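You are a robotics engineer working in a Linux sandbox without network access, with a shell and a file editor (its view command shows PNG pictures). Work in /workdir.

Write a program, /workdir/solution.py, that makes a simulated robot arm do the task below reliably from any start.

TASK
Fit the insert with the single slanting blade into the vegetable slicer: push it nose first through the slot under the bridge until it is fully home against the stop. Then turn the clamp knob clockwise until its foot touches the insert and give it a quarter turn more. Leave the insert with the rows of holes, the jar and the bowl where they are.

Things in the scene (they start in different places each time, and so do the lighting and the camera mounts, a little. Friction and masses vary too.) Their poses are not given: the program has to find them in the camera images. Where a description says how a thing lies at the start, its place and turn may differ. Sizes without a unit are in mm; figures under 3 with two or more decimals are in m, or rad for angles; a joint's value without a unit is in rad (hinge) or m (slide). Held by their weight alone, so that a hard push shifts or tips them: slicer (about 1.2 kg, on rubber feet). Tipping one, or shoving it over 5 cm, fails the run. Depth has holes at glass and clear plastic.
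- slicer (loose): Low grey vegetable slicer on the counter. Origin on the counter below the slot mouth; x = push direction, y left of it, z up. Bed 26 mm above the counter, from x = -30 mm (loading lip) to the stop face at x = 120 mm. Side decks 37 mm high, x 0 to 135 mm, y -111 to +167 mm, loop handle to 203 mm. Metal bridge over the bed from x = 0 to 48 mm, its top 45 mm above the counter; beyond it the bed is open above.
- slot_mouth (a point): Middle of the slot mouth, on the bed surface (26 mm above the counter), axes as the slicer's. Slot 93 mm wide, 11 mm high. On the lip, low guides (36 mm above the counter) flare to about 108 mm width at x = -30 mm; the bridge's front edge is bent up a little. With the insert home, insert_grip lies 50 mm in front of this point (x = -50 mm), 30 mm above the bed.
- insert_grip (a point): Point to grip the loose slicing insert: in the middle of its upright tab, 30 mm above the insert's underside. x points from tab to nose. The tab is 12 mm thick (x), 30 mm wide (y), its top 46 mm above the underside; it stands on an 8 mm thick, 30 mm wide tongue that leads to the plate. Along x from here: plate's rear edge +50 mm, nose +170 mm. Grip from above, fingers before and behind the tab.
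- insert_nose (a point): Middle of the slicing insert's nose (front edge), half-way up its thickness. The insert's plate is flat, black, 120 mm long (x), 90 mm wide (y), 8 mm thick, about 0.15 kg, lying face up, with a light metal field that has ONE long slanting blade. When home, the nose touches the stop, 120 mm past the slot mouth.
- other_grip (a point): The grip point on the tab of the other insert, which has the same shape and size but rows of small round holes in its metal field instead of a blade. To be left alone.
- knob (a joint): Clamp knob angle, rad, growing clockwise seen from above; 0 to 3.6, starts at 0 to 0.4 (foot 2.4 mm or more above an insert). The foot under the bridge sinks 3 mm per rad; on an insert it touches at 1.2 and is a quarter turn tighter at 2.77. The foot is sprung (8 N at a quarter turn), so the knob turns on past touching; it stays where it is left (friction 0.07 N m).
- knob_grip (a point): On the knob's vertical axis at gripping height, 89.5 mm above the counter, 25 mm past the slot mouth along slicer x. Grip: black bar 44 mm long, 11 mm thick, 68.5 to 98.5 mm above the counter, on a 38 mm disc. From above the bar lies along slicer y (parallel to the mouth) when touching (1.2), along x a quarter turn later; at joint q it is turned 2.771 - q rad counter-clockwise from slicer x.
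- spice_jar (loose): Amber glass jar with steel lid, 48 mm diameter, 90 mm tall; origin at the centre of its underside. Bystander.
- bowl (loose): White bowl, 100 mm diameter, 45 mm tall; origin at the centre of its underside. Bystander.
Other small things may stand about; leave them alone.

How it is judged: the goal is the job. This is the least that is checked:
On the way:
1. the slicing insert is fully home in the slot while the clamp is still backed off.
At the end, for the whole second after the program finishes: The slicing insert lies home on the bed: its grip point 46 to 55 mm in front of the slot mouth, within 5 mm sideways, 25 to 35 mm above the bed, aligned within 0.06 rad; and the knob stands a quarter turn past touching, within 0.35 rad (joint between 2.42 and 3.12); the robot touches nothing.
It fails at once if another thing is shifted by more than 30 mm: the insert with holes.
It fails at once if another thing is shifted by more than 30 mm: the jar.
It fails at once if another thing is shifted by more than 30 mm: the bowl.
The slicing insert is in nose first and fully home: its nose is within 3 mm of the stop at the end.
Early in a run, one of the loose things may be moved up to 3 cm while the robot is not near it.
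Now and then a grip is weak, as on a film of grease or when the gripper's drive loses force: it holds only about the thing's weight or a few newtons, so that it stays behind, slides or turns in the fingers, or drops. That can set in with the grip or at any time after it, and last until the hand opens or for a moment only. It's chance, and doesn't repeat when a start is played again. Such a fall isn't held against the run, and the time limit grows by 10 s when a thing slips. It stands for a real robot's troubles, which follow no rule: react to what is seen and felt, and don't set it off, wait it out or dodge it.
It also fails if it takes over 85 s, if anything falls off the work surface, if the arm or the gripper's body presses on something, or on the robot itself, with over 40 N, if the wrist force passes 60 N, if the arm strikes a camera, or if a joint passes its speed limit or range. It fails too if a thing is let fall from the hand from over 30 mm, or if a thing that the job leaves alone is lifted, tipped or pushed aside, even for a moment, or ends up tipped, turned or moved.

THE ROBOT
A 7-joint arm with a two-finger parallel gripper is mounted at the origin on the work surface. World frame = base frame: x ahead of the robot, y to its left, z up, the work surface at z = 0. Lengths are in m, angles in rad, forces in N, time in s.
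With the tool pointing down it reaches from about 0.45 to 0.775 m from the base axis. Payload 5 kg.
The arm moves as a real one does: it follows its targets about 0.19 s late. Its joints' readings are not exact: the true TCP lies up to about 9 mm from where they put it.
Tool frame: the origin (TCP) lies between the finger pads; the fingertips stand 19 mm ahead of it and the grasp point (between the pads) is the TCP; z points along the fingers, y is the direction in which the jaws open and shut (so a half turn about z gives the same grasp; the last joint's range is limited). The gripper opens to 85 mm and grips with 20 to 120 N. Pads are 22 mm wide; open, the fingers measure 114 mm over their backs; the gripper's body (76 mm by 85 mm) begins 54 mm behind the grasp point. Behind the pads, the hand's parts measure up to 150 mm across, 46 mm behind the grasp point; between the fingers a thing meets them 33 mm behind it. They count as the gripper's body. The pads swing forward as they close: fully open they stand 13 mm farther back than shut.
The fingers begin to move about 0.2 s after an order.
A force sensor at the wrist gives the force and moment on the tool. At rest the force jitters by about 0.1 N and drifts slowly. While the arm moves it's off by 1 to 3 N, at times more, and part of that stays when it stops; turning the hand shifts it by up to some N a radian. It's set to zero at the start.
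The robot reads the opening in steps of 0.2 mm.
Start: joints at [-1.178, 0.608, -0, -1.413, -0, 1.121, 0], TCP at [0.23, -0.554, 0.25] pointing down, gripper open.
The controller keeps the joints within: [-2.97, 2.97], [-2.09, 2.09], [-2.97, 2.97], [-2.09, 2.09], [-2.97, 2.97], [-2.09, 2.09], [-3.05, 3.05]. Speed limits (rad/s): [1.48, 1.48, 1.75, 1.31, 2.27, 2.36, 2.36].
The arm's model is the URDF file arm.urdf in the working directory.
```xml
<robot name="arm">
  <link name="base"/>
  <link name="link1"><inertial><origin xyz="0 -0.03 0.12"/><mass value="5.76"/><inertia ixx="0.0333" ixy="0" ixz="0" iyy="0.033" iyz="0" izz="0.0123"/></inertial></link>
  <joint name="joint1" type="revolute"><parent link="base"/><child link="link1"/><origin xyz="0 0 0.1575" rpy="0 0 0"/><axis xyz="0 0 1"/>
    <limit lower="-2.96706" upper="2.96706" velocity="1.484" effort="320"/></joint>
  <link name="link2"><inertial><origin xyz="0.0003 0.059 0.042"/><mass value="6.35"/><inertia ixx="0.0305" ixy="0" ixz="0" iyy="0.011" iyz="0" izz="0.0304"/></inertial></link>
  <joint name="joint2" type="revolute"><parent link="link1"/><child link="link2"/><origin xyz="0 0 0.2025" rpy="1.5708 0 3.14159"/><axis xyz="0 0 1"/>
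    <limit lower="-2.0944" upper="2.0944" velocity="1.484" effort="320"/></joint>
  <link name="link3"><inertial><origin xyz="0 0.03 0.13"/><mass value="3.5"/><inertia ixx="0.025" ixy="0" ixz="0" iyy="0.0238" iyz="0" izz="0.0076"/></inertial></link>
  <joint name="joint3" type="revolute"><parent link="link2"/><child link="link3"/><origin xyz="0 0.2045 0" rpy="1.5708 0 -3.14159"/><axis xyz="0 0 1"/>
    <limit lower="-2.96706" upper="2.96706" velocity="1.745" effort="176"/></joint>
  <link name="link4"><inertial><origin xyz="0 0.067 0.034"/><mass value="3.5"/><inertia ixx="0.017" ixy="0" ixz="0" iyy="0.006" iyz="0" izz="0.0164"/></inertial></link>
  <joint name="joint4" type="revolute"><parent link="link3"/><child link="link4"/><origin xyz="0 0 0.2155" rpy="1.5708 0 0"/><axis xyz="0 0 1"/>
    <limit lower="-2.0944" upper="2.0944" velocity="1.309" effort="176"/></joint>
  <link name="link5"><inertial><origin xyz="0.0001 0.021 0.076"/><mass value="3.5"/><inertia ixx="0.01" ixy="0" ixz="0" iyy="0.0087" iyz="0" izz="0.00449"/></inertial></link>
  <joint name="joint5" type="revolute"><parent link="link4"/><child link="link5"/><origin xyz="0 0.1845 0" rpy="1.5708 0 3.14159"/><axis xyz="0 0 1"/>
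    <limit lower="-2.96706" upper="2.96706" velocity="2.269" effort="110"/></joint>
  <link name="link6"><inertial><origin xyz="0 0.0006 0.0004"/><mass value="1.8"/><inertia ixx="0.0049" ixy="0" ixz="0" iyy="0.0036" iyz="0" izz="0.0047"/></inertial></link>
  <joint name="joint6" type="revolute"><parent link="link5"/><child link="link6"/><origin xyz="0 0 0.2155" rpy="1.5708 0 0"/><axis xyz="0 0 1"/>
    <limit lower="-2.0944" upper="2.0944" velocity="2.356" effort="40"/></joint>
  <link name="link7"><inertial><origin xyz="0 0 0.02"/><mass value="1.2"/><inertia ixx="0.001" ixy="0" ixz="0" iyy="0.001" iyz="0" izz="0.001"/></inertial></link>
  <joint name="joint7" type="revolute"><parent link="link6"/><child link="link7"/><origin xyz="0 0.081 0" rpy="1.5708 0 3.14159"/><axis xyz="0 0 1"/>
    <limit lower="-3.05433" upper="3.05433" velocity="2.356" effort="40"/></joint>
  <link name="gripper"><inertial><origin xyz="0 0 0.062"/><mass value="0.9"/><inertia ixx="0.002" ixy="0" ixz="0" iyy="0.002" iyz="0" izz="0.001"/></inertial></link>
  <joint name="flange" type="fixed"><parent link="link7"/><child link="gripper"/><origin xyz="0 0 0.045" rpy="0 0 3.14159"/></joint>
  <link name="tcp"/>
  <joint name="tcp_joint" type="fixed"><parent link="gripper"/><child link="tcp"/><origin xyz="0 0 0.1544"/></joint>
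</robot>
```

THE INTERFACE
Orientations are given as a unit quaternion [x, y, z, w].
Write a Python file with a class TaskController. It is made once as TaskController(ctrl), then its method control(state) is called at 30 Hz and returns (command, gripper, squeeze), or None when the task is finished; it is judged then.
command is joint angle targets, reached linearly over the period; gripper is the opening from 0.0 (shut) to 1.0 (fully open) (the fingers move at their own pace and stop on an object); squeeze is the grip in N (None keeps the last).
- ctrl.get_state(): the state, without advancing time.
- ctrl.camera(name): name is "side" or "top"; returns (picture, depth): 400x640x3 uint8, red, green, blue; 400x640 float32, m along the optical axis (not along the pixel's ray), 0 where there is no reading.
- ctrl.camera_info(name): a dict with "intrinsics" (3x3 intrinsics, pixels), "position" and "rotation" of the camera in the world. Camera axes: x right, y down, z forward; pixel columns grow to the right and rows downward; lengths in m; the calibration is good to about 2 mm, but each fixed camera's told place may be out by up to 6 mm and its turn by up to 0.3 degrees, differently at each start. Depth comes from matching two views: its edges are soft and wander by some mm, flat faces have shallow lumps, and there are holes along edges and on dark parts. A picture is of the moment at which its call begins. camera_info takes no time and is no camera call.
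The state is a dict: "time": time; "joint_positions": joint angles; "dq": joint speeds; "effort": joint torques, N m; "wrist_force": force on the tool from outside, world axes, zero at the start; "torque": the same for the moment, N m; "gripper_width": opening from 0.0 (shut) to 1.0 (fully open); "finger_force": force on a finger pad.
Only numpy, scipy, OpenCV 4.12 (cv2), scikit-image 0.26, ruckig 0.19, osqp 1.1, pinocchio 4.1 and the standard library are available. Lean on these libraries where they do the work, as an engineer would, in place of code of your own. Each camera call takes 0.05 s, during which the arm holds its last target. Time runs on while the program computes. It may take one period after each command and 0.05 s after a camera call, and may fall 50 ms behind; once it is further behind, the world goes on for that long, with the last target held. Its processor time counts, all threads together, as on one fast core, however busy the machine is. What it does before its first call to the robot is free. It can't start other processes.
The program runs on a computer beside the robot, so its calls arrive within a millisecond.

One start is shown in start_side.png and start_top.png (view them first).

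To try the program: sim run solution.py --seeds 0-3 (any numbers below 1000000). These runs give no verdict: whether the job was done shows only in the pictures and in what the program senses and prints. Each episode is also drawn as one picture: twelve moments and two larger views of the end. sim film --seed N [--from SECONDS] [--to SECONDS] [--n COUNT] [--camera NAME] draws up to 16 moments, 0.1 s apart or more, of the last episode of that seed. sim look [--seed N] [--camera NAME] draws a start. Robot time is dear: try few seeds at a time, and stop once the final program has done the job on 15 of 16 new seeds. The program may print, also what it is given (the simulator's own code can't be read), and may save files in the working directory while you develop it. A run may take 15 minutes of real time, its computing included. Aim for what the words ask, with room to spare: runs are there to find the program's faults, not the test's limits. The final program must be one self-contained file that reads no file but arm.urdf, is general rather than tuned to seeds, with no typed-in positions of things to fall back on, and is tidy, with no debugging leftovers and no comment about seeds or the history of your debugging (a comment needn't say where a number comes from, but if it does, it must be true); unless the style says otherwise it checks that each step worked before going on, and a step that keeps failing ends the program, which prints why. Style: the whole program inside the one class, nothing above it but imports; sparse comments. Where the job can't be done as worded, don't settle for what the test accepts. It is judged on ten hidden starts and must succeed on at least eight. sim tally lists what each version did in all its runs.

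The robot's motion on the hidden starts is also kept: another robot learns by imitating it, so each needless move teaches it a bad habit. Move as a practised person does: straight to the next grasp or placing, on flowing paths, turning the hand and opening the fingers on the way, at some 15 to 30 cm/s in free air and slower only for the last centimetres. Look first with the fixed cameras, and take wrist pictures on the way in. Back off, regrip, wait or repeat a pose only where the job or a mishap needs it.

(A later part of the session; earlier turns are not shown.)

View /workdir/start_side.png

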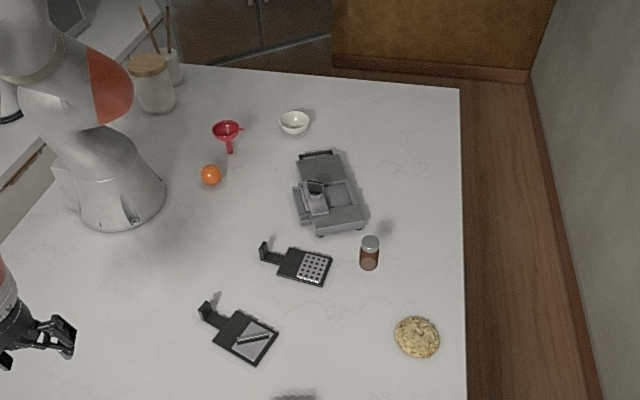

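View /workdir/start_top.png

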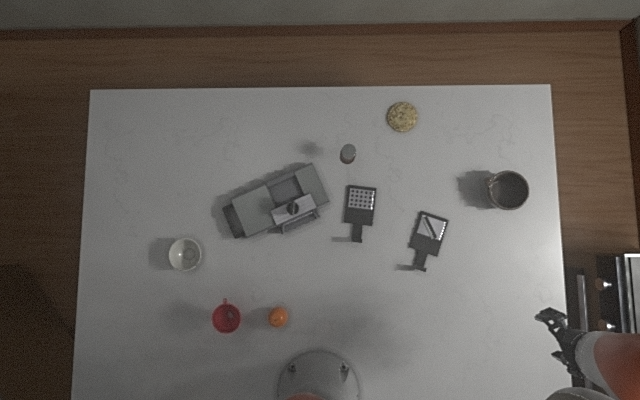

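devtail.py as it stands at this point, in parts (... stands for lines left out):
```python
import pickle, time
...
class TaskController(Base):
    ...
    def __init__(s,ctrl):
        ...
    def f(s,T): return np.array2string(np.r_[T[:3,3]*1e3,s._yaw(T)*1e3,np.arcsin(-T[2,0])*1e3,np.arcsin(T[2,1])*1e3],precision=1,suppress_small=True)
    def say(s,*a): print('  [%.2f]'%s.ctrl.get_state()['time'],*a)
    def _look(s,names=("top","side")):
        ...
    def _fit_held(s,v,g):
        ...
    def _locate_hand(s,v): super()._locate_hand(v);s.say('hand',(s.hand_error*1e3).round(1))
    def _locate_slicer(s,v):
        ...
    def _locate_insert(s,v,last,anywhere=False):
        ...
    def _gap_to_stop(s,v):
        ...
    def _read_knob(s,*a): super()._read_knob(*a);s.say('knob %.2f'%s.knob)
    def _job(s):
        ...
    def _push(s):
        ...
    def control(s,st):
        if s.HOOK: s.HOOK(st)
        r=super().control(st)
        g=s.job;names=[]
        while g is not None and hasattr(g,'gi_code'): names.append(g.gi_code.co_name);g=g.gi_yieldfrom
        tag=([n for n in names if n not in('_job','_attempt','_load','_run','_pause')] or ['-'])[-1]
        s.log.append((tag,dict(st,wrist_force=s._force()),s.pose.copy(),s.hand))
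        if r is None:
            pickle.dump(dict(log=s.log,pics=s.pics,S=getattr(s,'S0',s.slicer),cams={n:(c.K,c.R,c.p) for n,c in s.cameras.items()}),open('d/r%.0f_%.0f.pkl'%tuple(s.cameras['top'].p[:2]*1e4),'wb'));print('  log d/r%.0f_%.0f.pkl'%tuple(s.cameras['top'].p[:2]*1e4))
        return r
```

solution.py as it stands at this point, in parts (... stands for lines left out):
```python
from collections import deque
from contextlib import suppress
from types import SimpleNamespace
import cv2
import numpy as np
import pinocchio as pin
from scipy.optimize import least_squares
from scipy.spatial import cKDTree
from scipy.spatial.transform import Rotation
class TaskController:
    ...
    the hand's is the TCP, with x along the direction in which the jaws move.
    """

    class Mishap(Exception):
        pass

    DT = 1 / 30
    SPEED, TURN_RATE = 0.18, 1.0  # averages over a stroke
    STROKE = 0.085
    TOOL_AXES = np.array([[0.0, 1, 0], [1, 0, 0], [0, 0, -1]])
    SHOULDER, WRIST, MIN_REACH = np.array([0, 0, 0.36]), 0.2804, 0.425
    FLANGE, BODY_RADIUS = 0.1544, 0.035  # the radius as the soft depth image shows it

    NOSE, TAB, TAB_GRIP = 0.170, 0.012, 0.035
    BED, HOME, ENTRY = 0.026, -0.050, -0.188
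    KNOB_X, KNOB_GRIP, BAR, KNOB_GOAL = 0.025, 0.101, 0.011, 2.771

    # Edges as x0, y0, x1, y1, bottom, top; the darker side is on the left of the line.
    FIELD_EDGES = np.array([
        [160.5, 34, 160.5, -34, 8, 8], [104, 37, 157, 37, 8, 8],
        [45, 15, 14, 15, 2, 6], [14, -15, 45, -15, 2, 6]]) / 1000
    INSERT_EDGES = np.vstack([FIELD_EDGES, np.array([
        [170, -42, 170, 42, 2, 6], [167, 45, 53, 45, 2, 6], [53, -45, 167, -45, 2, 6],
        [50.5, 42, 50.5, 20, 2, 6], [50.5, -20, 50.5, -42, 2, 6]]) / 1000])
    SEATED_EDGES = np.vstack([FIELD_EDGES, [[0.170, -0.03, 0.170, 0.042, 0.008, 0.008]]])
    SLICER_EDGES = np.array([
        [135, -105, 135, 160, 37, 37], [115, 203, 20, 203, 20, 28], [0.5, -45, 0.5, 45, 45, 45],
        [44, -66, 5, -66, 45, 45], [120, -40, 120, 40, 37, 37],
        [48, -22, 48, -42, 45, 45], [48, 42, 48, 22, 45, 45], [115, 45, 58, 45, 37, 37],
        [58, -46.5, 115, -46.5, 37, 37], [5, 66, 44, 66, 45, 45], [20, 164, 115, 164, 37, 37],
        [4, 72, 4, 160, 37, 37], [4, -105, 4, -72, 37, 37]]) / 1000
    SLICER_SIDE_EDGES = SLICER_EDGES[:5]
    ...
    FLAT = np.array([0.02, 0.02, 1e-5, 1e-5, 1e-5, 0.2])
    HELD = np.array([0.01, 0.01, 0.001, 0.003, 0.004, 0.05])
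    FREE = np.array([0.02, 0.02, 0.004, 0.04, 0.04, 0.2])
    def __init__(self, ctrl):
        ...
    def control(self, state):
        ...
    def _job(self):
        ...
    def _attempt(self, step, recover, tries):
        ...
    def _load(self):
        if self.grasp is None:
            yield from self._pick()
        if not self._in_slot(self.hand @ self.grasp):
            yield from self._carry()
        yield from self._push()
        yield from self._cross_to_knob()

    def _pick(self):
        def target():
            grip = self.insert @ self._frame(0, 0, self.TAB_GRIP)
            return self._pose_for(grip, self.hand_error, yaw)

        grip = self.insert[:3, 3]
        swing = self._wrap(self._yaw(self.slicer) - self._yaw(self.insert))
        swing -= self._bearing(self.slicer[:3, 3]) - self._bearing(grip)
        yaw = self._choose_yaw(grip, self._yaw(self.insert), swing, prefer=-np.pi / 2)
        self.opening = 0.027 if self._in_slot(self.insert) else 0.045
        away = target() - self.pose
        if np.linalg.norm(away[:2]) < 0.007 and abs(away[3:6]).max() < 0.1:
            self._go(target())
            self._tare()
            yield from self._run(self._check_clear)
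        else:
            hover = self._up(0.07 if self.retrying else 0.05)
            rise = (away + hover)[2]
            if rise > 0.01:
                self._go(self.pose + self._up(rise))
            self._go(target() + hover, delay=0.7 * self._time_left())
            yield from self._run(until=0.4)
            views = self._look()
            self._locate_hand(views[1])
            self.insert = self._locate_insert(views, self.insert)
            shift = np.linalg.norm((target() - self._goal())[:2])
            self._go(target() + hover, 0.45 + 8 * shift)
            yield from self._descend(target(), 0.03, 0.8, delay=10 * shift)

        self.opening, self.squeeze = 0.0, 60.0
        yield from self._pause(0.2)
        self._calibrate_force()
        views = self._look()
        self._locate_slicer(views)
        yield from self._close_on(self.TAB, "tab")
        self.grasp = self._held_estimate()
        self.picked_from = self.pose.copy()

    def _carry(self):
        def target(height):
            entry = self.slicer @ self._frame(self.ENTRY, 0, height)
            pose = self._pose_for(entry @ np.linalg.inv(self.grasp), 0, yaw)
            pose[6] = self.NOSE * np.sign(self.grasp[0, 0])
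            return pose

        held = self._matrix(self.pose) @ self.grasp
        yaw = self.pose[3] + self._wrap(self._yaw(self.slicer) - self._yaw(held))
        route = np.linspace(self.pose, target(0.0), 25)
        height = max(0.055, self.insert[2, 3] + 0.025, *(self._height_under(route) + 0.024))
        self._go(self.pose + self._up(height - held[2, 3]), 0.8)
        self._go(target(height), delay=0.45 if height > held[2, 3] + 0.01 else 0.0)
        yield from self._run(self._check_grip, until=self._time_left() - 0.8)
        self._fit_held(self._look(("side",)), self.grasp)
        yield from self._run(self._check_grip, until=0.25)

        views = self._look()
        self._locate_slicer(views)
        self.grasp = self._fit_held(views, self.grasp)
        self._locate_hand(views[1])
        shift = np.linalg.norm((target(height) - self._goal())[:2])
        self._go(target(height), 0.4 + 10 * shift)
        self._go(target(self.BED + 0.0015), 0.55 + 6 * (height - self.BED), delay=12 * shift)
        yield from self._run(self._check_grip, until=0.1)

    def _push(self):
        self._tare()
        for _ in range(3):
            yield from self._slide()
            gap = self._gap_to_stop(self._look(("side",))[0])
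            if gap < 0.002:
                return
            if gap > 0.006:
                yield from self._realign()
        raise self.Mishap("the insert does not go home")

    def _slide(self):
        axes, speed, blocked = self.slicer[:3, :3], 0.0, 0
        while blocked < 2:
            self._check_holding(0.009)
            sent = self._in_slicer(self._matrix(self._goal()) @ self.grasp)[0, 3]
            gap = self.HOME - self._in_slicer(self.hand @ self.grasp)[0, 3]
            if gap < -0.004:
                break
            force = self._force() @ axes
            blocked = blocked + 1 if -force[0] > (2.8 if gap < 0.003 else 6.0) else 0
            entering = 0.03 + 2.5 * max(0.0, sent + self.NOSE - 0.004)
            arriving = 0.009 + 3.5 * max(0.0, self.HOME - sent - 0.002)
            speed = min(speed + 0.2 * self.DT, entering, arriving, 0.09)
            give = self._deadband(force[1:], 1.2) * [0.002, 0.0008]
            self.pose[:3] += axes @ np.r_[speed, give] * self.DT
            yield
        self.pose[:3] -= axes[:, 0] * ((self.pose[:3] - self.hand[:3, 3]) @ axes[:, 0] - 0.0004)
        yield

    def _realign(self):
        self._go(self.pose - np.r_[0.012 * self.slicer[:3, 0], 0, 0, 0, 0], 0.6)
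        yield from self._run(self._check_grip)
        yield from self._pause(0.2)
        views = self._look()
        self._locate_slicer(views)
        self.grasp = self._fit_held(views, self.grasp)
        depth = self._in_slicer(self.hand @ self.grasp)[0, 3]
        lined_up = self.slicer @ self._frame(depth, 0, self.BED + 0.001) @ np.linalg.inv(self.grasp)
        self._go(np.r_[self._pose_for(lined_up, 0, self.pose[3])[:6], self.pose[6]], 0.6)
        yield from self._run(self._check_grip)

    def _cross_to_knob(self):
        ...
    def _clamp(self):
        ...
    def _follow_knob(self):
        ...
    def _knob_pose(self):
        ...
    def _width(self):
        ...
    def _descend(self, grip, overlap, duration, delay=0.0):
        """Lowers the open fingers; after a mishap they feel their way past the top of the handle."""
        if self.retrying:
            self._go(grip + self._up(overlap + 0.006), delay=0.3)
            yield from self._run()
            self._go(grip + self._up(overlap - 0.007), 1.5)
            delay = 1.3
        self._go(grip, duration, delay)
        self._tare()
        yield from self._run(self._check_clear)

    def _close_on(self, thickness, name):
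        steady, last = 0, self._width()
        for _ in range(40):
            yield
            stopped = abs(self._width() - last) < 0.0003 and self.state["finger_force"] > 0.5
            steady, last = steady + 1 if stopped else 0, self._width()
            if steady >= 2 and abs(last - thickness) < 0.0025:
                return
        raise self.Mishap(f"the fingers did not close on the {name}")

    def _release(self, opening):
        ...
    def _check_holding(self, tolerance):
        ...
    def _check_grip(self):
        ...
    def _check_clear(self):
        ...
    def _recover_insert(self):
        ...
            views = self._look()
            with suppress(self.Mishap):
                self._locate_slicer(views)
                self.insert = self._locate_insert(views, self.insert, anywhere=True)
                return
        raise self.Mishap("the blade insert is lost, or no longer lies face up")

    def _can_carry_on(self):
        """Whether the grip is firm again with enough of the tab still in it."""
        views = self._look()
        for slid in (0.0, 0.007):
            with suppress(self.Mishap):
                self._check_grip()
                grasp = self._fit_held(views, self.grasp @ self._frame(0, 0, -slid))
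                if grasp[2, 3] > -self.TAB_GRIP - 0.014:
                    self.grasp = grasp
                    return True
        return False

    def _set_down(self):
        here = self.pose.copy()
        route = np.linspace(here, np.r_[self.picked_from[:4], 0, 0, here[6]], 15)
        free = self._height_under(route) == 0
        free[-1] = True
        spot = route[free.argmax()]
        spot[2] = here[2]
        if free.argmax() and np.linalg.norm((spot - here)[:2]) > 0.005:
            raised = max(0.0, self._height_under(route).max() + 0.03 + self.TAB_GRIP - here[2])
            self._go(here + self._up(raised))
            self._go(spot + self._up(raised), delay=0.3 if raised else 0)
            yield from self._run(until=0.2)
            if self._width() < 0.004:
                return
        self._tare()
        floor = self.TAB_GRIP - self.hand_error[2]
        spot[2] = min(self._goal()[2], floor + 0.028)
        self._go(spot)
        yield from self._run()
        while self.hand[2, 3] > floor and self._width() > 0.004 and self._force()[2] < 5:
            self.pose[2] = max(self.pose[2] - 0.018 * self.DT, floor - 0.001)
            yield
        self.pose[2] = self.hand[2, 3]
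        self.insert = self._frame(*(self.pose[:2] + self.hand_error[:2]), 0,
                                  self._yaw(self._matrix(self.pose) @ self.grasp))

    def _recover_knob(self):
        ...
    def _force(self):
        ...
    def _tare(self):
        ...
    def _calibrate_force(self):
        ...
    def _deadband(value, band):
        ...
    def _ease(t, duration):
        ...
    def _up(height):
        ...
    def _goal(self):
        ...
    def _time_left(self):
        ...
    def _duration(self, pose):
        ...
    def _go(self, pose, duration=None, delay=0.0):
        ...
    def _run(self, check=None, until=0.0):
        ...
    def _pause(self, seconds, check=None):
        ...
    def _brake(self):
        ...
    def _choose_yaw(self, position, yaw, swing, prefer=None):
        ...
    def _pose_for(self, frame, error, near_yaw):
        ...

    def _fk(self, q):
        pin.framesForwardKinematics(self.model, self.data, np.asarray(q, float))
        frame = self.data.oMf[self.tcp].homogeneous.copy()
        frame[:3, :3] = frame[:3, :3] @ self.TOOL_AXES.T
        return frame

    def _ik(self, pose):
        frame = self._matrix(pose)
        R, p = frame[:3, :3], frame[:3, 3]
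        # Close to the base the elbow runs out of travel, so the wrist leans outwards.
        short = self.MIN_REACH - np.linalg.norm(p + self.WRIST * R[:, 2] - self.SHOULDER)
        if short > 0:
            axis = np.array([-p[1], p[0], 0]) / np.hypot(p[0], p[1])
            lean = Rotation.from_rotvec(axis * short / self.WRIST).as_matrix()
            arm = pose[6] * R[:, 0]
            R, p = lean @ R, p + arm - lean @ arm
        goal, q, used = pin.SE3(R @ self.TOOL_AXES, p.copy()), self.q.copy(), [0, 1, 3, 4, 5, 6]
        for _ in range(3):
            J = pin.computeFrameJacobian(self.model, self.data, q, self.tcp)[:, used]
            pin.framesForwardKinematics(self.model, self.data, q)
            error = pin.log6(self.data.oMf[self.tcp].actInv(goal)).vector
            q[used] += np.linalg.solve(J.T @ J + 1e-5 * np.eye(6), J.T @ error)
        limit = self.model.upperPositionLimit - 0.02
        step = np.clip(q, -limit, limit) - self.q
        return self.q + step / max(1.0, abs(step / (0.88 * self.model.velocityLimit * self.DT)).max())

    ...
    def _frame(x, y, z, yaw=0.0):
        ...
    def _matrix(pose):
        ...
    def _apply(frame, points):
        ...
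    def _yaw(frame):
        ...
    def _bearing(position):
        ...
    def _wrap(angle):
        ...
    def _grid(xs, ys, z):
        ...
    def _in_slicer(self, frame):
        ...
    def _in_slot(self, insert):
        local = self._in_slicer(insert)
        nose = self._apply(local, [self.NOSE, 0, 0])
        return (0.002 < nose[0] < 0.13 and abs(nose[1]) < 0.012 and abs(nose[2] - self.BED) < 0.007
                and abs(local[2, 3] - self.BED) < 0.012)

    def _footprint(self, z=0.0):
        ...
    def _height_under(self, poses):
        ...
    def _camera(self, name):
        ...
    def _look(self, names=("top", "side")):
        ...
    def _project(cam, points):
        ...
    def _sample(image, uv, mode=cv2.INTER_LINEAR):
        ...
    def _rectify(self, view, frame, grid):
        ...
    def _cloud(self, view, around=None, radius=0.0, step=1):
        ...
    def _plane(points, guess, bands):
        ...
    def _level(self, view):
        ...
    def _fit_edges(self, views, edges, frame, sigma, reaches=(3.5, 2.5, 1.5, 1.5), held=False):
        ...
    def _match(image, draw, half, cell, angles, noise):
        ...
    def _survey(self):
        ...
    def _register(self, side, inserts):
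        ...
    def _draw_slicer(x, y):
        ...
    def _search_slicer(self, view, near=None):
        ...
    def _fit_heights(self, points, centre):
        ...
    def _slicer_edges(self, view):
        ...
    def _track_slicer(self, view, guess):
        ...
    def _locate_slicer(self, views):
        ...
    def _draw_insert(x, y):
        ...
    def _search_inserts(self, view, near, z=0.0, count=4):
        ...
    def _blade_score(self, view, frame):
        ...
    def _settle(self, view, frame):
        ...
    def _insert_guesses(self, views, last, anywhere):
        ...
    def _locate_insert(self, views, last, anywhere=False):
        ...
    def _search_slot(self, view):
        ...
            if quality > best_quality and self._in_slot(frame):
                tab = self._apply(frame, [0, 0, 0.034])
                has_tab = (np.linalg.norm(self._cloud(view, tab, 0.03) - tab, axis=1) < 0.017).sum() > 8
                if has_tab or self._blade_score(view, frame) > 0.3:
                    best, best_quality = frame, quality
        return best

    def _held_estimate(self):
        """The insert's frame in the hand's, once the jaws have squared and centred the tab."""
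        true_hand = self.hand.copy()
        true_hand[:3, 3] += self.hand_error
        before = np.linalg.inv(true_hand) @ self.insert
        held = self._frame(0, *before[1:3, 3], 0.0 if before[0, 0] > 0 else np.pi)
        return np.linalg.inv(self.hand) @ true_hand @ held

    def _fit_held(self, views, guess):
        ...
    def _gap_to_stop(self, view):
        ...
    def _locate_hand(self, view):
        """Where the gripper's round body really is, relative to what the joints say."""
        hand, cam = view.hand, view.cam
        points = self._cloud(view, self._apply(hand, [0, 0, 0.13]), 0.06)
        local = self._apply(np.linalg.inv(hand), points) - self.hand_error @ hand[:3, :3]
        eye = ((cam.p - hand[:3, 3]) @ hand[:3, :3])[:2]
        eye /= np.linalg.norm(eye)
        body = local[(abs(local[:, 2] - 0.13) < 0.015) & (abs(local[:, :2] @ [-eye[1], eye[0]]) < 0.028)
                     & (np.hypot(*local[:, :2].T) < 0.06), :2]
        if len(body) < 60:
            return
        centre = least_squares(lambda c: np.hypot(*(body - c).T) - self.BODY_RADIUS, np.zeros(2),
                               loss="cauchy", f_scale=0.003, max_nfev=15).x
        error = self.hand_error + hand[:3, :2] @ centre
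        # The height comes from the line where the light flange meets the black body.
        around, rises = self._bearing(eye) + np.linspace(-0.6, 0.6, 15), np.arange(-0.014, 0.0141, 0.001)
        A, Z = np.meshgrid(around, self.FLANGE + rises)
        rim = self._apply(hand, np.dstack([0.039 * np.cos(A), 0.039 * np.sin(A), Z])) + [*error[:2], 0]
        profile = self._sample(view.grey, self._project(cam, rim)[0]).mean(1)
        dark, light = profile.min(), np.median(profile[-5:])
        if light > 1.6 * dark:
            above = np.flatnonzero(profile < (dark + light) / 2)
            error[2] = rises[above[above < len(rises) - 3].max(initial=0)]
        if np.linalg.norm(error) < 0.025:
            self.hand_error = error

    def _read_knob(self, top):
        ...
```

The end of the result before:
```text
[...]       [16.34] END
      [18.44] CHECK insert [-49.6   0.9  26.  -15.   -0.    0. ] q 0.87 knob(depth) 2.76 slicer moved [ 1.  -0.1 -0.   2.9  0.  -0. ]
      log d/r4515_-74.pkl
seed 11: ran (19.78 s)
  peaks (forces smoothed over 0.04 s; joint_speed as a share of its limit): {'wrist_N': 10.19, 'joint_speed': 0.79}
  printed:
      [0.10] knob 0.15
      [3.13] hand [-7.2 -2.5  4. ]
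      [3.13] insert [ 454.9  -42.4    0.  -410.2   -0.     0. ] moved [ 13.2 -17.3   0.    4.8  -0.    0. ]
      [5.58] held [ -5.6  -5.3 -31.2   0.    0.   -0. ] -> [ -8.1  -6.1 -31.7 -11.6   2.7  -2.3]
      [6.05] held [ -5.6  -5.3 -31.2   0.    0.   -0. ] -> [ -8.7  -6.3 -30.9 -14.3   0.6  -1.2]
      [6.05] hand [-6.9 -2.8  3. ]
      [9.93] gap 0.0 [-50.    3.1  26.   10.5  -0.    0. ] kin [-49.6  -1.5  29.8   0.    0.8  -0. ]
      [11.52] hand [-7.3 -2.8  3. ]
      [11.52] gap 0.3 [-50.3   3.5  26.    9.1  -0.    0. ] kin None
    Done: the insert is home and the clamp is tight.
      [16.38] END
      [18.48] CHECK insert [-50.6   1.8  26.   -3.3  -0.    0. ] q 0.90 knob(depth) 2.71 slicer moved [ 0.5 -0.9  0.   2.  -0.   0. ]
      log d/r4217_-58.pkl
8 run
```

```bash
cd /workdir; sed -i 's/np.dstack(\[0.039 \* np.cos(A), 0.039 \* np.sin(A), Z\])/np.dstack([R * np.cos(A), R * np.sin(A), Z])/; s/        A, Z = np.meshgrid(around, self.FLANGE + rises)/        (A, Z), R = np.meshgrid(around, self.FLANGE + rises), self.BODY_RADIUS/; s/0.025, 0.101, 0.011/0.025, 0.099, 0.011/' solution.py
cat > pl.py <<'E'
import pickle,numpy as np,cv2,sys
rows=[]
for fn in sys.argv[1:]:
    L=pickle.load(open(fn,'rb'))['log'];t=np.array([l[1]['time'] for l in L]);P=np.array([l[3][:3,3] for l in L]);F=np.array([l[1]['wrist_force'] for l in L])
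    v=np.linalg.norm(np.diff(P,axis=0),axis=1)/np.diff(t);im=np.full((330,1900,3),255,'uint8')
    for y in(0,.1,.2,.3,.4):cv2.line(im,(0,int(320-y*700)),(1900,int(320-y*700)),(220,220,220))
    for s in range(25):cv2.putText(im,str(s),(s*85,12),0,.4,(0,0,0))
    for x,y,c in((t[1:],v,(0,0,0)),(t,P[:,2],(255,0,0)),(t,np.array([l[1]['gripper_width'] for l in L])*.2,(0,160,0)),(t,np.linalg.norm(F,axis=1)/100,(0,0,255)),(t,np.abs([l[1]['dq'][6] for l in L])/10,(200,0,200))):
        cv2.polylines(im,[np.c_[x*85,320-y*700].astype('int32')],False,c,1,cv2.LINE_AA)
    rows.append(im)
cv2.imwrite('a.png',np.vstack(rows))
E
python pl.py d/r4115_-71.pkl d/r4217_-58.pkl d/r4518_-118.pkl d/r4251_17.pkl
```

View /workdir/a.png

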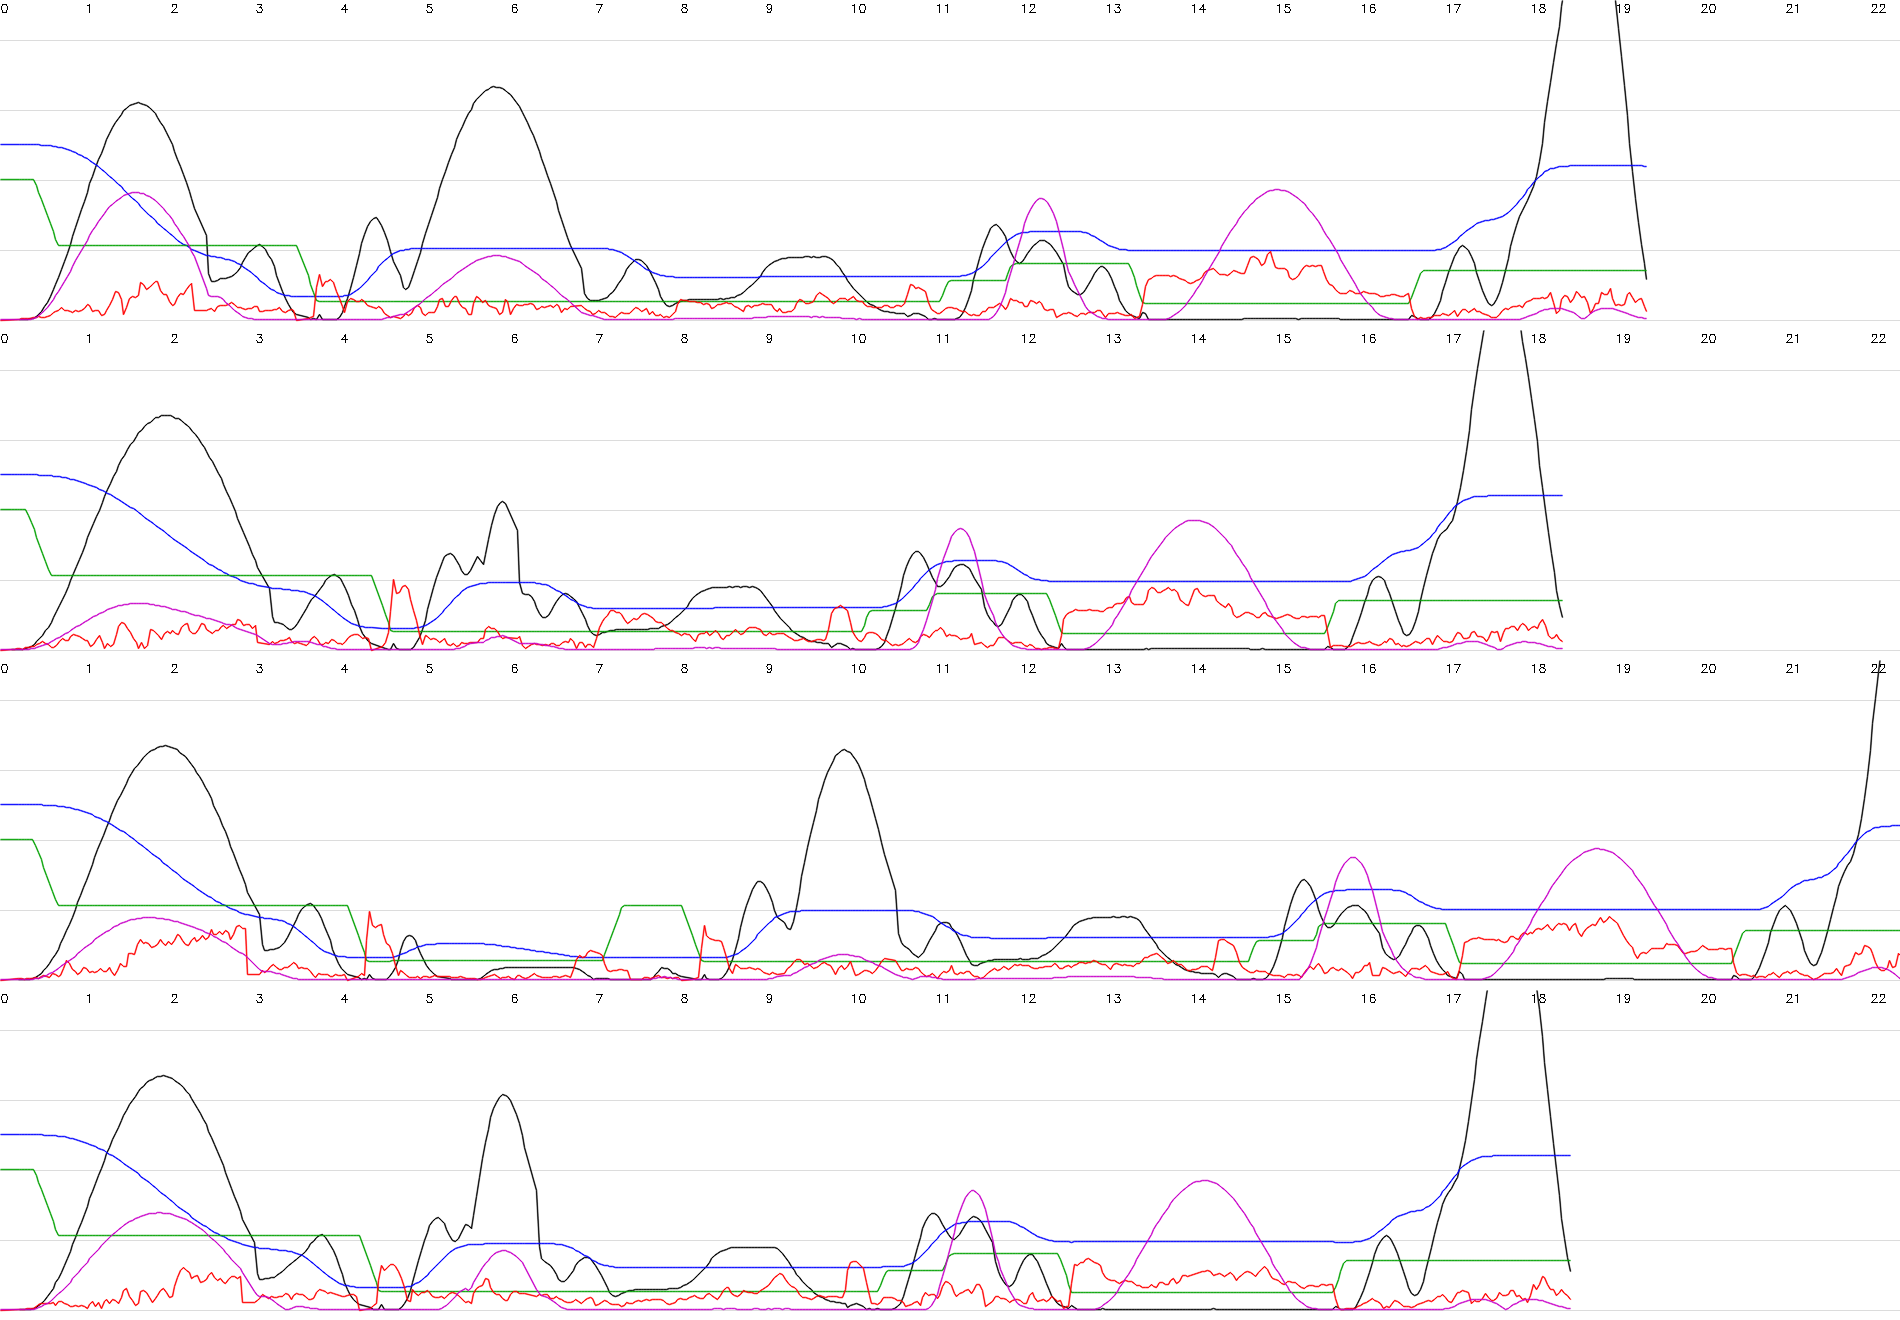

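```bash
cd /workdir; python - <<'E'
s=open('solution.py').read()
def rep(a,b):
    global s
    assert s.count(a)==1,(s.count(a),a); s=s.replace(a,b)
rep("0.18, 1.0  #","0.165, 0.95  #")
rep("            yield from self._run(until=0.4)\n","            yield from self._run(until=0.55)\n")
rep('''        self._go(target(height), delay=0.45 if height > held[2, 3] + 0.01 else 0.0)
''','''        travel = self._duration(target(height))
        self._go(target(height), travel, delay=max(0.25, 0.55 - 0.12 * travel))
''')
rep("self._check_grip, until=0.25)","self._check_grip, until=0.12 + 0.15 * travel)")
open('solution.py','w').write(s)
s=open('devtail.py').read()
rep("        if s.HOOK: s.HOOK(st)\n","")
rep("        s.log.append((tag","""        if r is not None and s.HOOK and s.t0!='over':
            kind,val,w,dur=s.HOOK
            if s.t0 is None:
                L=s._in_slicer(s.hand)
                if (kind=='carry' and tag=='_carry' and abs(L[1,3])<val) or (kind=='slide' and tag=='_slide' and L[0,3]>val) or (kind=='knob' and tag=='_clamp' and s.end_yaw is not None and s.pose[3]-s.end_yaw<val): s.t0=st['time'];s.say('HOOK',s.HOOK)
            if s.t0 is not None:
                if st['time']>s.t0+dur or s.opening>0: s.t0='over'
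                else: r=(r[0],w/.085,r[2])
        s.log.append((tag""")
open('devtail.py','w').write(s)
E
cat > hook.sh <<'E'
cat solution.py devtail.py | sed "s/HOOK=None/HOOK=$2/" > hk$1.py; sim run hk$1.py --seeds $1 | grep -vE "slicer [12] |\] hand"
E
bash hook.sh 20 "('carry',.2,.03,.4)"; bash hook.sh 21 "('knob',1.6,.024,9)"; bash hook.sh 22 "('slide',-.185,.025,.5)"
```

```text
seed 20: ran (22.27 s, 0.08 s of it while the program computed)
  peaks (forces smoothed over 0.04 s; joint_speed as a share of its limit): {'wrist_N': 39.52, 'joint_speed': 0.78}
  printed:
      [0.18] knob 0.26
      [3.05] insert [423.  -74.    0.  207.1  -0.   -0. ] moved [ 0.1 -0.   0.   2.3 -0.  -0. ]
      [4.42] HOOK ('carry', 0.2, 0.03, 0.4)
    4.6 s: the grip on the insert is weak
      [6.25] insert [419.9 -74.6   0.  198.4  -0.   -0. ] moved [-3.1 -0.   0.  -8.6 -0.  -0. ]
      [8.03] held [ -1.5   0.3 -37.2   0.    0.    0. ] -> [ -4.6  -0.1 -37.7 -11.1   1.3  -0.4]
      [8.67] held [ -1.5   0.3 -37.2   0.    0.    0. ] -> [ -3.5  -1.  -38.2 -12.4   2.3  -0.9]
      [12.55] gap 0.6 [-50.6   1.4  26.    4.   -0.    0. ] kin [-49.6   1.2  27.5   0.1   0.7   0. ]
      [14.07] gap 0.7 [-50.7   0.9  26.    9.1  -0.    0. ] kin None
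    Done: the insert is home and the clamp is tight.
      [18.87] END
      [20.97] CHECK insert [-50.5  -0.7  26.    0.7  -0.    0. ] q 0.94 knob(depth) 2.84 slicer moved [ 1.5  0.6  0.  -2.9 -0.   0. ]
      log d/r4471_192.pkl
seed 20 drawn, picture: /workdir/pics/film_34_20.png
1 run
seed 21: ran (25.37 s, 0.08 s of it while the program computed)
  peaks (forces smoothed over 0.04 s; joint_speed as a share of its limit): {'wrist_N': 9.19, 'joint_speed': 0.85}
  printed:
      [0.18] knob 0.16
      [3.25] insert [ 515.8  -78.2    0.  -441.4   -0.    -0. ] moved [-0.   0.3  0.   0.4 -0.  -0. ]
    4.8 s: the grip on the insert is weak
      [7.45] insert [ 514.2  -77.3    0.  -454.    -0.    -0. ] moved [ -1.9   0.2   0.  -12.6  -0.   -0. ]
      [9.17] held [ -3.5  -3.3 -37.2  -0.   -0.   -0. ] -> [ -5.2  -2.2 -38.3 -11.    1.4  -3.4]
      [9.67] held [ -3.5  -3.3 -37.2  -0.   -0.   -0. ] -> [ -5.   -1.8 -37.9 -15.4   1.   -2. ]
      [13.55] gap -0.0 [-50.    2.2  26.    5.8  -0.    0. ] kin [-49.5   1.4  28.2   0.    0.6   0. ]
      [15.17] gap 0.2 [-50.2   2.   26.    7.7  -0.    0. ] kin None
      [17.37] HOOK ('knob', 1.6, 0.024, 9)
    17.6 s: the knob slips in the fingers
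    Done: the insert is home and the clamp is tight.
      [21.97] END
      [24.07] CHECK insert [-50.5  -0.2  26.   -1.3  -0.   -0. ] q 0.87 knob(depth) 2.68 slicer moved [ 1.1 -0.3  0.  -5.5 -0.   0. ]
      log d/r4465_185.pkl
seed 21 drawn, picture: /workdir/pics/film_35_21.png
1 run
seed 22: stopped at 19.99 s: the force at the wrist passed 60 N (19.99 s, 0.21 s of it while the program computed)
  peaks (forces smoothed over 0.04 s; joint_speed as a share of its limit): {'wrist_N': 62.21, 'joint_speed': 0.46}
  printed:
      [0.18] knob 0.12
      [3.02] insert [ 483.7 -107.8    0.   188.9   -0.     0. ] moved [-0.1 -0.2  0.   4.  -0.   0. ]
      [5.37] held [-11.3  -4.4 -37.2   0.    0.   -0. ] -> [-11.   -4.7 -37.6 -10.7   2.   -0.8]
      [6.37] held [-11.3  -4.4 -37.2   0.    0.   -0. ] -> [ -9.4  -6.1 -37.9  -9.2   3.7  -1. ]
      [7.40] HOOK ('slide', -0.185, 0.025, 0.5)
    7.7 s: the insert slips in the fingers
      [10.39] insert [ 346.7  151.3    0.2  258.5 -169.3    4.3] moved [ -85.9  280.2    0.2   69.5 -169.3    4.3]
      [11.16] insert [ 346.8  151.     0.8  257.9 -167.4    5.2] moved [ 0.1 -0.2  0.5 -0.5  1.9  0.7]
    15.7 s: the fingers did not close on the tab
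      [16.62] insert [ 354.1  153.9   -0.3  248.7 -185.3    5. ] moved [  7.5   0.9  -2.3  -9.  -18.   -1.7]
      [16.99] insert [ 354.5  154.6   -0.7  243.6 -189.8    6.6] moved [ 0.5  0.6 -0.5 -4.9 -4.5  0.7]
seed 22 drawn, picture: /workdir/pics/film_36_22.png
1 run
```

```bash
cd /workdir; python - <<'E'
s=open('solution.py').read()
def rep(a,b):
    global s
    assert s.count(a)==1,(s.count(a),a); s=s.replace(a,b)
def block(a,b,new):
    global s
    i=s.index(a);j=s.index(b,i) if b else len(s); s=s[:i]+new+s[j:]
rep('''        def target():
            grip = self.insert @ self._frame(0, 0, self.TAB_GRIP)
            return self._pose_for(grip, self.hand_error, yaw)
''','''        def target():
            pose = self._pose_for(self.insert @ self._frame(0, 0, self.TAB_GRIP), self.hand_error, yaw)
            return pose + self._up(0.025 * self._lean(pose))
''')
rep('''        self.opening, self.squeeze = 0.0, 60.0
        yield from self._pause(0.2)''','''        askew = self._lean(self.pose)
        self.opening, self.squeeze = 0.0, 60.0 if askew < 0.04 else 30.0
        yield from self._pause(0.2)''')
rep('''        yield from self._close_on(self.TAB, "tab")
        self.grasp = self._held_estimate()
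        self.picked_from = self.pose.copy()
''','''        yield from self._close_on(self.TAB, "tab", 0.0025 + 0.035 * askew)
        self.grasp, self.squeeze = self._held_estimate(), 60.0
        self.picked_from = self.pose.copy()
        if askew > 0.04 or self.insert[2, 2] < np.cos(0.04):
            yield from self._straighten()

    def _straighten(self):
        """Raises the lower end of a tilted insert without pressing on the other one."""
        nose = self._apply(self.insert, [self.NOSE, 0, 0])
        level = self._frame(*nose[:2], max(nose[2], self.insert[2, 3]) + 0.002, self._yaw(self.insert))
        self._go(self._holding_at(level @ self._frame(-self.NOSE, 0, 0), self.pose[3]), 1.2)
        yield from self._run()
        yield from self._pause(0.2)

    def _holding_at(self, insert, near_yaw):
        pose = self._pose_for(insert @ np.linalg.inv(self.grasp), 0, near_yaw)
        pose[6] = self.NOSE * np.sign(self.grasp[0, 0])
        return pose
''')
rep("Raises the lower end of a tilted insert without pressing on the other one.","Levels a tilted insert by raising its lower end.")
rep('''            entry = self.slicer @ self._frame(self.ENTRY, 0, height)
            pose = self._pose_for(entry @ np.linalg.inv(self.grasp), 0, yaw)
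            pose[6] = self.NOSE * np.sign(self.grasp[0, 0])
            return pose
''','''            return self._holding_at(self.slicer @ self._frame(self.ENTRY, 0, height), yaw)
''')
block("        depth = self._in_slicer(self.hand @ self.grasp)[0, 3]\n        lined_up","        yield from self._run(self._check_grip)\n\n    def _cross",'''        depth = self._in_slicer(self._held())[0, 3]
        self._go(self._holding_at(self.slicer @ self._frame(depth, 0, self.BED + 0.001), self.pose[3]), 0.6)
''')
s=s.replace("self.hand @ self.grasp","self._held()")
rep("    def _held_estimate","    def _held(self):\n        return self.hand @ self.grasp\n\n    def _held_estimate")
rep("def _close_on(self, thickness, name):","def _close_on(self, thickness, name, tolerance=0.0025):")
rep("abs(last - thickness) < 0.0025","-0.0025 < last - thickness < tolerance")
rep("            delay = 1.3\n","            duration, delay = 2 * duration, 1.2\n")
rep('''        if self.grasp is not None and self._width() > 0.004 and not self._in_slot(self._held()):
            if self._can_carry_on():
                return
            yield from self._set_down()
''','''        if self.grasp is not None and self._width() > 0.004:
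            views = self._look()
            if self._can_carry_on(views):
                return
            stayed = self._fit_edges(views, self.INSERT_EDGES, self.insert, self.FLAT)[1] > 0.85
            if not stayed and not self._in_slot(self._held()):
                yield from self._set_down()
''')
rep('''    def _can_carry_on(self):
        """Whether the grip is firm again with enough of the tab still in it."""
        views = self._look()
''','''    def _can_carry_on(self, views):
        """Whether the grip is firm again with enough of the tab still in it."""
''')
rep('''        self._tare()
        floor =''','''        self._tare()
        self.squeeze = 20.0
        floor =''')
rep("self._force()[2] < 5:\n            self.pose[2] = max(self.pose[2] - 0.018","self._force()[2] < 4:\n            self.pose[2] = max(self.pose[2] - 0.015")
rep("np.r_[self.picked_from[:4], 0, 0, here[6]]","np.r_[self.picked_from[:4], here[4:]]")
block("    def _ik(self, pose):","        goal, q, used",'''    def _lean(self, pose):
        """Close to the base the elbow runs out of travel, so the wrist must lean outwards."""
        wrist = self._apply(self._matrix(pose), [0, 0, self.WRIST])
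        return max(0.0, self.MIN_REACH - np.linalg.norm(wrist - self.SHOULDER)) / self.WRIST

    def _ik(self, pose):
        R, p = self._matrix(pose)[:3, :3], pose[:3]
        axis = np.array([-p[1], p[0], 0]) / np.hypot(p[0], p[1])
        lean, arm = Rotation.from_rotvec(axis * self._lean(pose)).as_matrix(), pose[6] * R[:, 0]
        R, p = lean @ R, p + arm - lean @ arm
''')
rep('''        local = self._in_slicer(insert)
        nose = self._apply(local, [self.NOSE, 0, 0])
        return (0.002 < nose[0] < 0.13 and abs(nose[1]) < 0.012 and abs(nose[2] - self.BED) < 0.007
                and abs(local[2, 3] - self.BED) < 0.012)''','''        nose = self._apply(self._in_slicer(insert), [self.NOSE, 0, 0])
        return -0.003 < nose[0] < 0.13 and abs(nose[1]) < 0.012 and abs(nose[2] - self.BED) < 0.008''')
open('solution.py','w').write(s)
E
bash hook.sh 22 "('slide',-.185,.025,.5)"; sim film --seed 22 --from 7.2 --to 19 --n 12 --camera side
```

```text
seed 22: ran (31.44 s, 0.11 s of it while the program computed)
  peaks (forces smoothed over 0.04 s; joint_speed as a share of its limit): {'wrist_N': 9.84, 'joint_speed': 0.82}
  printed:
      [0.10] knob 0.12
      [2.93] insert [ 483.7 -107.8    0.   189.2   -0.     0. ] moved [-0.1 -0.2  0.   4.3 -0.   0. ]
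      [5.25] held [-10.6  -4.2 -37.2  -0.   -0.   -0. ] -> [-11.   -4.4 -37.5 -12.9   1.6  -0.6]
      [6.28] held [-10.6  -4.2 -37.2  -0.   -0.   -0. ] -> [ -9.4  -5.9 -37.8  -7.9   3.8  -1.2]
      [7.32] HOOK ('slide', -0.185, 0.025, 0.5)
    7.6 s: the insert slips in the fingers
      [10.29] insert [ 346.7  151.3    0.2  257.7 -167.5    3.4] moved [ -85.8  280.3    0.2   68.5 -167.5    3.4]
      [11.03] insert [ 346.8  150.8    0.6  260.  -166.6    5.4] moved [ 0.1 -0.5  0.4  2.2  0.9  2.4]
      [17.41] held [ -6.6  -4.1 -41.3   0.   -0.    0. ] -> [ -8.8  -9.2 -41.   -6.5  -2.3   5.2]
      [17.51] held [ -6.6  -4.1 -41.3   0.   -0.    0. ] -> [ -8.8  -6.5 -42.9   1.3   1.1   4.5]
      [21.46] gap -0.1 [-49.9   2.4  26.    6.4  -0.    0. ] kin [-49.2   0.   30.3   0.2   1.3  -0.1]
      [23.14] gap 0.4 [-50.4   2.8  26.   -6.4  -0.    0. ] kin None
    Done: the insert is home and the clamp is tight.
      [28.04] END
      [30.14] CHECK insert [-50.    0.4  26.   -8.9  -0.    0. ] q 0.81 knob(depth) 2.81 slicer moved [ 1.4 -0.3  0.  -1.9 -0.   0. ]
      log d/r4192_-99.pkl
seed 22 drawn, picture: /workdir/pics/film_37_22.png
1 run
picture: /workdir/pics/part_0_22.png
```

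View /workdir/pics/part_0_22.png

```bash
cd /workdir; bash hook.sh 7 "('carry',.3,.03,.5)"; bash hook.sh 2 "('carry',.37,.03,.5)";  bash hook.sh 23 "('slide',-.158,.025,.5)"; bash hook.sh 10 "('carry',.06,.03,.5)"
```

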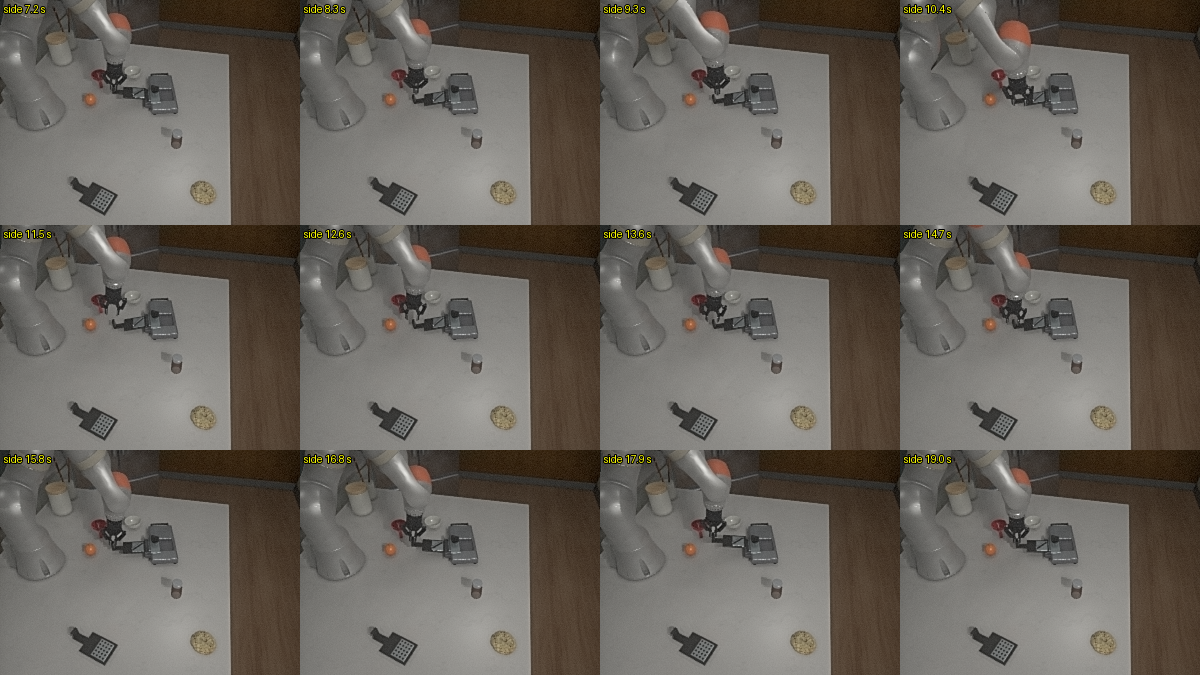

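```text
seed 7: ran (27.77 s, 0.1 s of it while the program computed)
  peaks (forces smoothed over 0.04 s; joint_speed as a share of its limit): {'wrist_N': 22.39, 'joint_speed': 0.87}
  printed:
      [0.20] knob 0.12
      [2.37] insert [ 483.7 -269.9   -0.   407.2    0.    -0. ] moved [-0.  -0.6 -0.   3.9  0.  -0. ]
      [4.68] held [ -9.5   1.7 -40.2   0.    0.   -0. ] -> [-11.5   1.2 -41.   -7.3   2.1  -1.7]
      [5.52] HOOK ('carry', 0.3, 0.03, 0.5)
    5.8 s: the grip on the insert is weak
      [7.65] insert [470.3   8.2   0.  237.8  -0.   -0. ] moved [-10.9 -52.9   0.   72.6  -0.   -0. ]
      [8.25] insert [470.4   8.2   0.  239.1  -0.   -0. ] moved [ 0.1 -0.1  0.   1.2 -0.  -0. ]
      [13.27] held [ -9.8  -3.4 -34.4  -0.    0.    0. ] -> [-11.8  -2.2 -35.1 -14.    4.6  -4.9]
      [13.93] held [ -9.8  -3.4 -34.4  -0.    0.    0. ] -> [-11.2  -8.7 -32.3 -10.7  -6.4 -90.3]
      [17.78] gap -0.4 [-49.6   3.5  26.   -4.3  -0.    0. ] kin [-49.5   1.7  28.8   0.1   0.7   0. ]
      [19.47] gap 0.2 [-50.2   2.6  26.   -1.4  -0.    0. ] kin None
    Done: the insert is home and the clamp is tight.
      [24.37] END
      [26.47] CHECK insert [-50.3   0.6  26.  -13.6  -0.    0. ] q 0.89 knob(depth) 2.72 slicer moved [ 0.6 -1.1  0.   5.8 -0.   0. ]
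      log d/r4115_-71.pkl
seed 7 drawn, picture: /workdir/pics/film_38_7.png
1 run
seed 2: ran (30.71 s, 0.24 s of it while the program computed)
  peaks (forces smoothed over 0.04 s; joint_speed as a share of its limit): {'wrist_N': 11.34, 'joint_speed': 0.79}
  printed:
      [0.16] knob 0.17
      [2.36] insert [ 467.4 -230.8    0.  -445.4   -0.    -0. ] moved [-0.2  1.2  0.   0.6 -0.  -0. ]
      [4.61] held [  1.7  -0.5 -39.2   0.    0.    0. ] -> [ -3.1  -0.6 -40.6  -7.7   2.4  -3.1]
      [4.94] HOOK ('carry', 0.37, 0.03, 0.5)
    5.2 s: the grip on the insert is weak
      [8.82] insert [ 436.4  -92.     5.9 -543.7   -4.3   96.5] moved [-87.7 111.9   5.9 -98.3  -4.3  96.5]
      [9.39] insert [ 436.3  -92.1    6.1 -541.9   -0.9   96.1] moved [-0.1 -0.1  0.3  1.5  3.5 -0.3]
      [15.81] held [  2.9   0.1 -37.1   0.   -0.   -0. ] -> [ -0.4  -0.5 -37.9 -15.    0.8  -2.3]
      [16.84] held [  2.9   0.1 -37.1   0.   -0.   -0. ] -> [ -0.9  -2.9 -39.5 -10.3   4.4   0.8]
      [20.79] gap 1.1 [-51.1   1.   26.    2.    0.    0. ] kin [-49.7  -0.1  27.8   0.1   1.2  -0.3]
      [22.44] gap 1.4 [-51.4   0.7  26.    4.   -0.    0. ] kin None
    Done: the insert is home and the clamp is tight.
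      [27.31] END
      [29.41] CHECK insert [-50.5   0.5  26.   -5.6  -0.    0. ] q 0.92 knob(depth) 2.87 slicer moved [ 1.4  0.7 -0.   1.  -0.  -0. ]
      log d/r4261_193.pkl
seed 2 drawn, picture: /workdir/pics/film_39_2.png
1 run
seed 23: ran (28.0 s, 0.1 s of it while the program computed)
  peaks (forces smoothed over 0.04 s; joint_speed as a share of its limit): {'wrist_N': 29.69, 'joint_speed': 0.78}
  printed:
      [0.20] knob 0.27
      [2.37] insert [ 511.8 -278.5    0.   136.3   -0.    -0. ] moved [ 0.1  0.2  0.  -1.2 -0.  -0. ]
      [4.68] held [ -7.2  -4.9 -39.2   0.    0.   -0. ] -> [ -9.3  -5.  -40.  -14.6   1.8  -1.7]
      [6.18] held [ -7.2  -4.9 -39.2   0.    0.   -0. ] -> [ -6.3  -8.9 -39.5 -19.1   1.2  -2.8]
      [8.12] HOOK ('slide', -0.158, 0.025, 0.5)
    8.4 s: the insert slips in the fingers
      [9.65] insert [502.1 109.5  26.   -1.9   0.   -0. ] moved [  43.1  385.7   26.  -138.3    0.    -0. ]
      [10.02] insert [502.1 109.6  26.    0.    0.   -0. ] moved [0.  0.1 0.  2.  0.  0. ]
      [15.27] gap 22.8 [-72.8  -3.   26.   33.7  -0.    0. ] kin [-70.2  -2.2  28.4  -6.8  -0.    0.3]
      [16.17] held [ -3.6  -8.2 -34.2   0.   -0.   -0. ] -> [ -3.9  -9.2 -35.4  23.3  -1.6   0.6]
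      [18.28] gap 0.7 [-50.7   5.8  26.  -19.2  -0.    0. ] kin [-49.5   0.1  31.    0.5   1.6   0. ]
      [19.83] gap 0.8 [-50.8   6.   26.  -21.1   0.    0. ] kin None
    Done: the insert is home and the clamp is tight.
      [24.60] END
      [26.70] CHECK insert [-50.8   3.9  26.  -31.1  -0.    0. ] q 0.90 knob(depth) 2.86 slicer moved [-0.1 -0.8  0.  -0.2 -0.   0. ]
      log d/r4374_58.pkl
seed 23 drawn, picture: /workdir/pics/film_40_23.png
1 run
seed 10: ran (31.07 s, 0.1 s of it while the program computed)
  peaks (forces smoothed over 0.04 s; joint_speed as a share of its limit): {'wrist_N': 8.93, 'joint_speed': 0.79}
  printed:
      [0.10] knob 0.25
      [2.07] insert [ 417.1 -299.2    0.    95.8   -0.    -0. ] moved [ 0.1 -0.3  0.   1.8 -0.   0. ]
      [4.38] held [ -4.5  -5.2 -40.2   0.    0.   -0. ] -> [ -6.2  -5.9 -40.3 -12.1   1.5  -0.4]
      [5.58] HOOK ('carry', 0.06, 0.03, 0.5)
      [5.75] held [ -4.5  -5.2 -40.2   0.    0.   -0. ] -> [ -4.5  -9.7 -40.6 -15.7   2.3  -0.9]
    5.8 s: the grip on the insert is weak
      [9.42] insert [ 499.3   35.3    3.8   42.9 -202.2 -149.4] moved [ 113.9  325.1    3.8  -52.9 -202.2 -149.4]
      [10.95] insert [ 498.7   34.8    4.1   47.5 -196.8 -151.8] moved [-0.6 -0.4  0.3  5.3  4.6 -1.3]
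      [17.40] held [ -3.9  -9.6 -33.7  -0.    0.    0. ] -> [ -4.1  -8.8 -33.8 -17.    0.2   0.7]
      [17.53] held [ -3.9  -9.6 -33.7  -0.    0.    0. ] -> [ -4.2  -8.4 -34.5 -13.3   1.8   0.4]
      [21.32] gap 0.5 [-50.5   1.3  26.    0.2  -0.    0. ] kin [-50.5   0.4  28.5   0.1   1.    0.1]
      [22.87] gap 0.7 [-50.7   0.7  26.    5.3  -0.    0. ] kin None
    Done: the insert is home and the clamp is tight.
      [27.67] END
      [29.77] CHECK insert [-49.6  -1.   26.    1.6  -0.    0. ] q 0.87 knob(depth) 2.75 slicer moved [ 0.8 -0.2  0.   1.3 -0.   0. ]
      log d/r4515_-74.pkl
seed 10 drawn, picture: /workdir/pics/film_41_10.png
1 run
```

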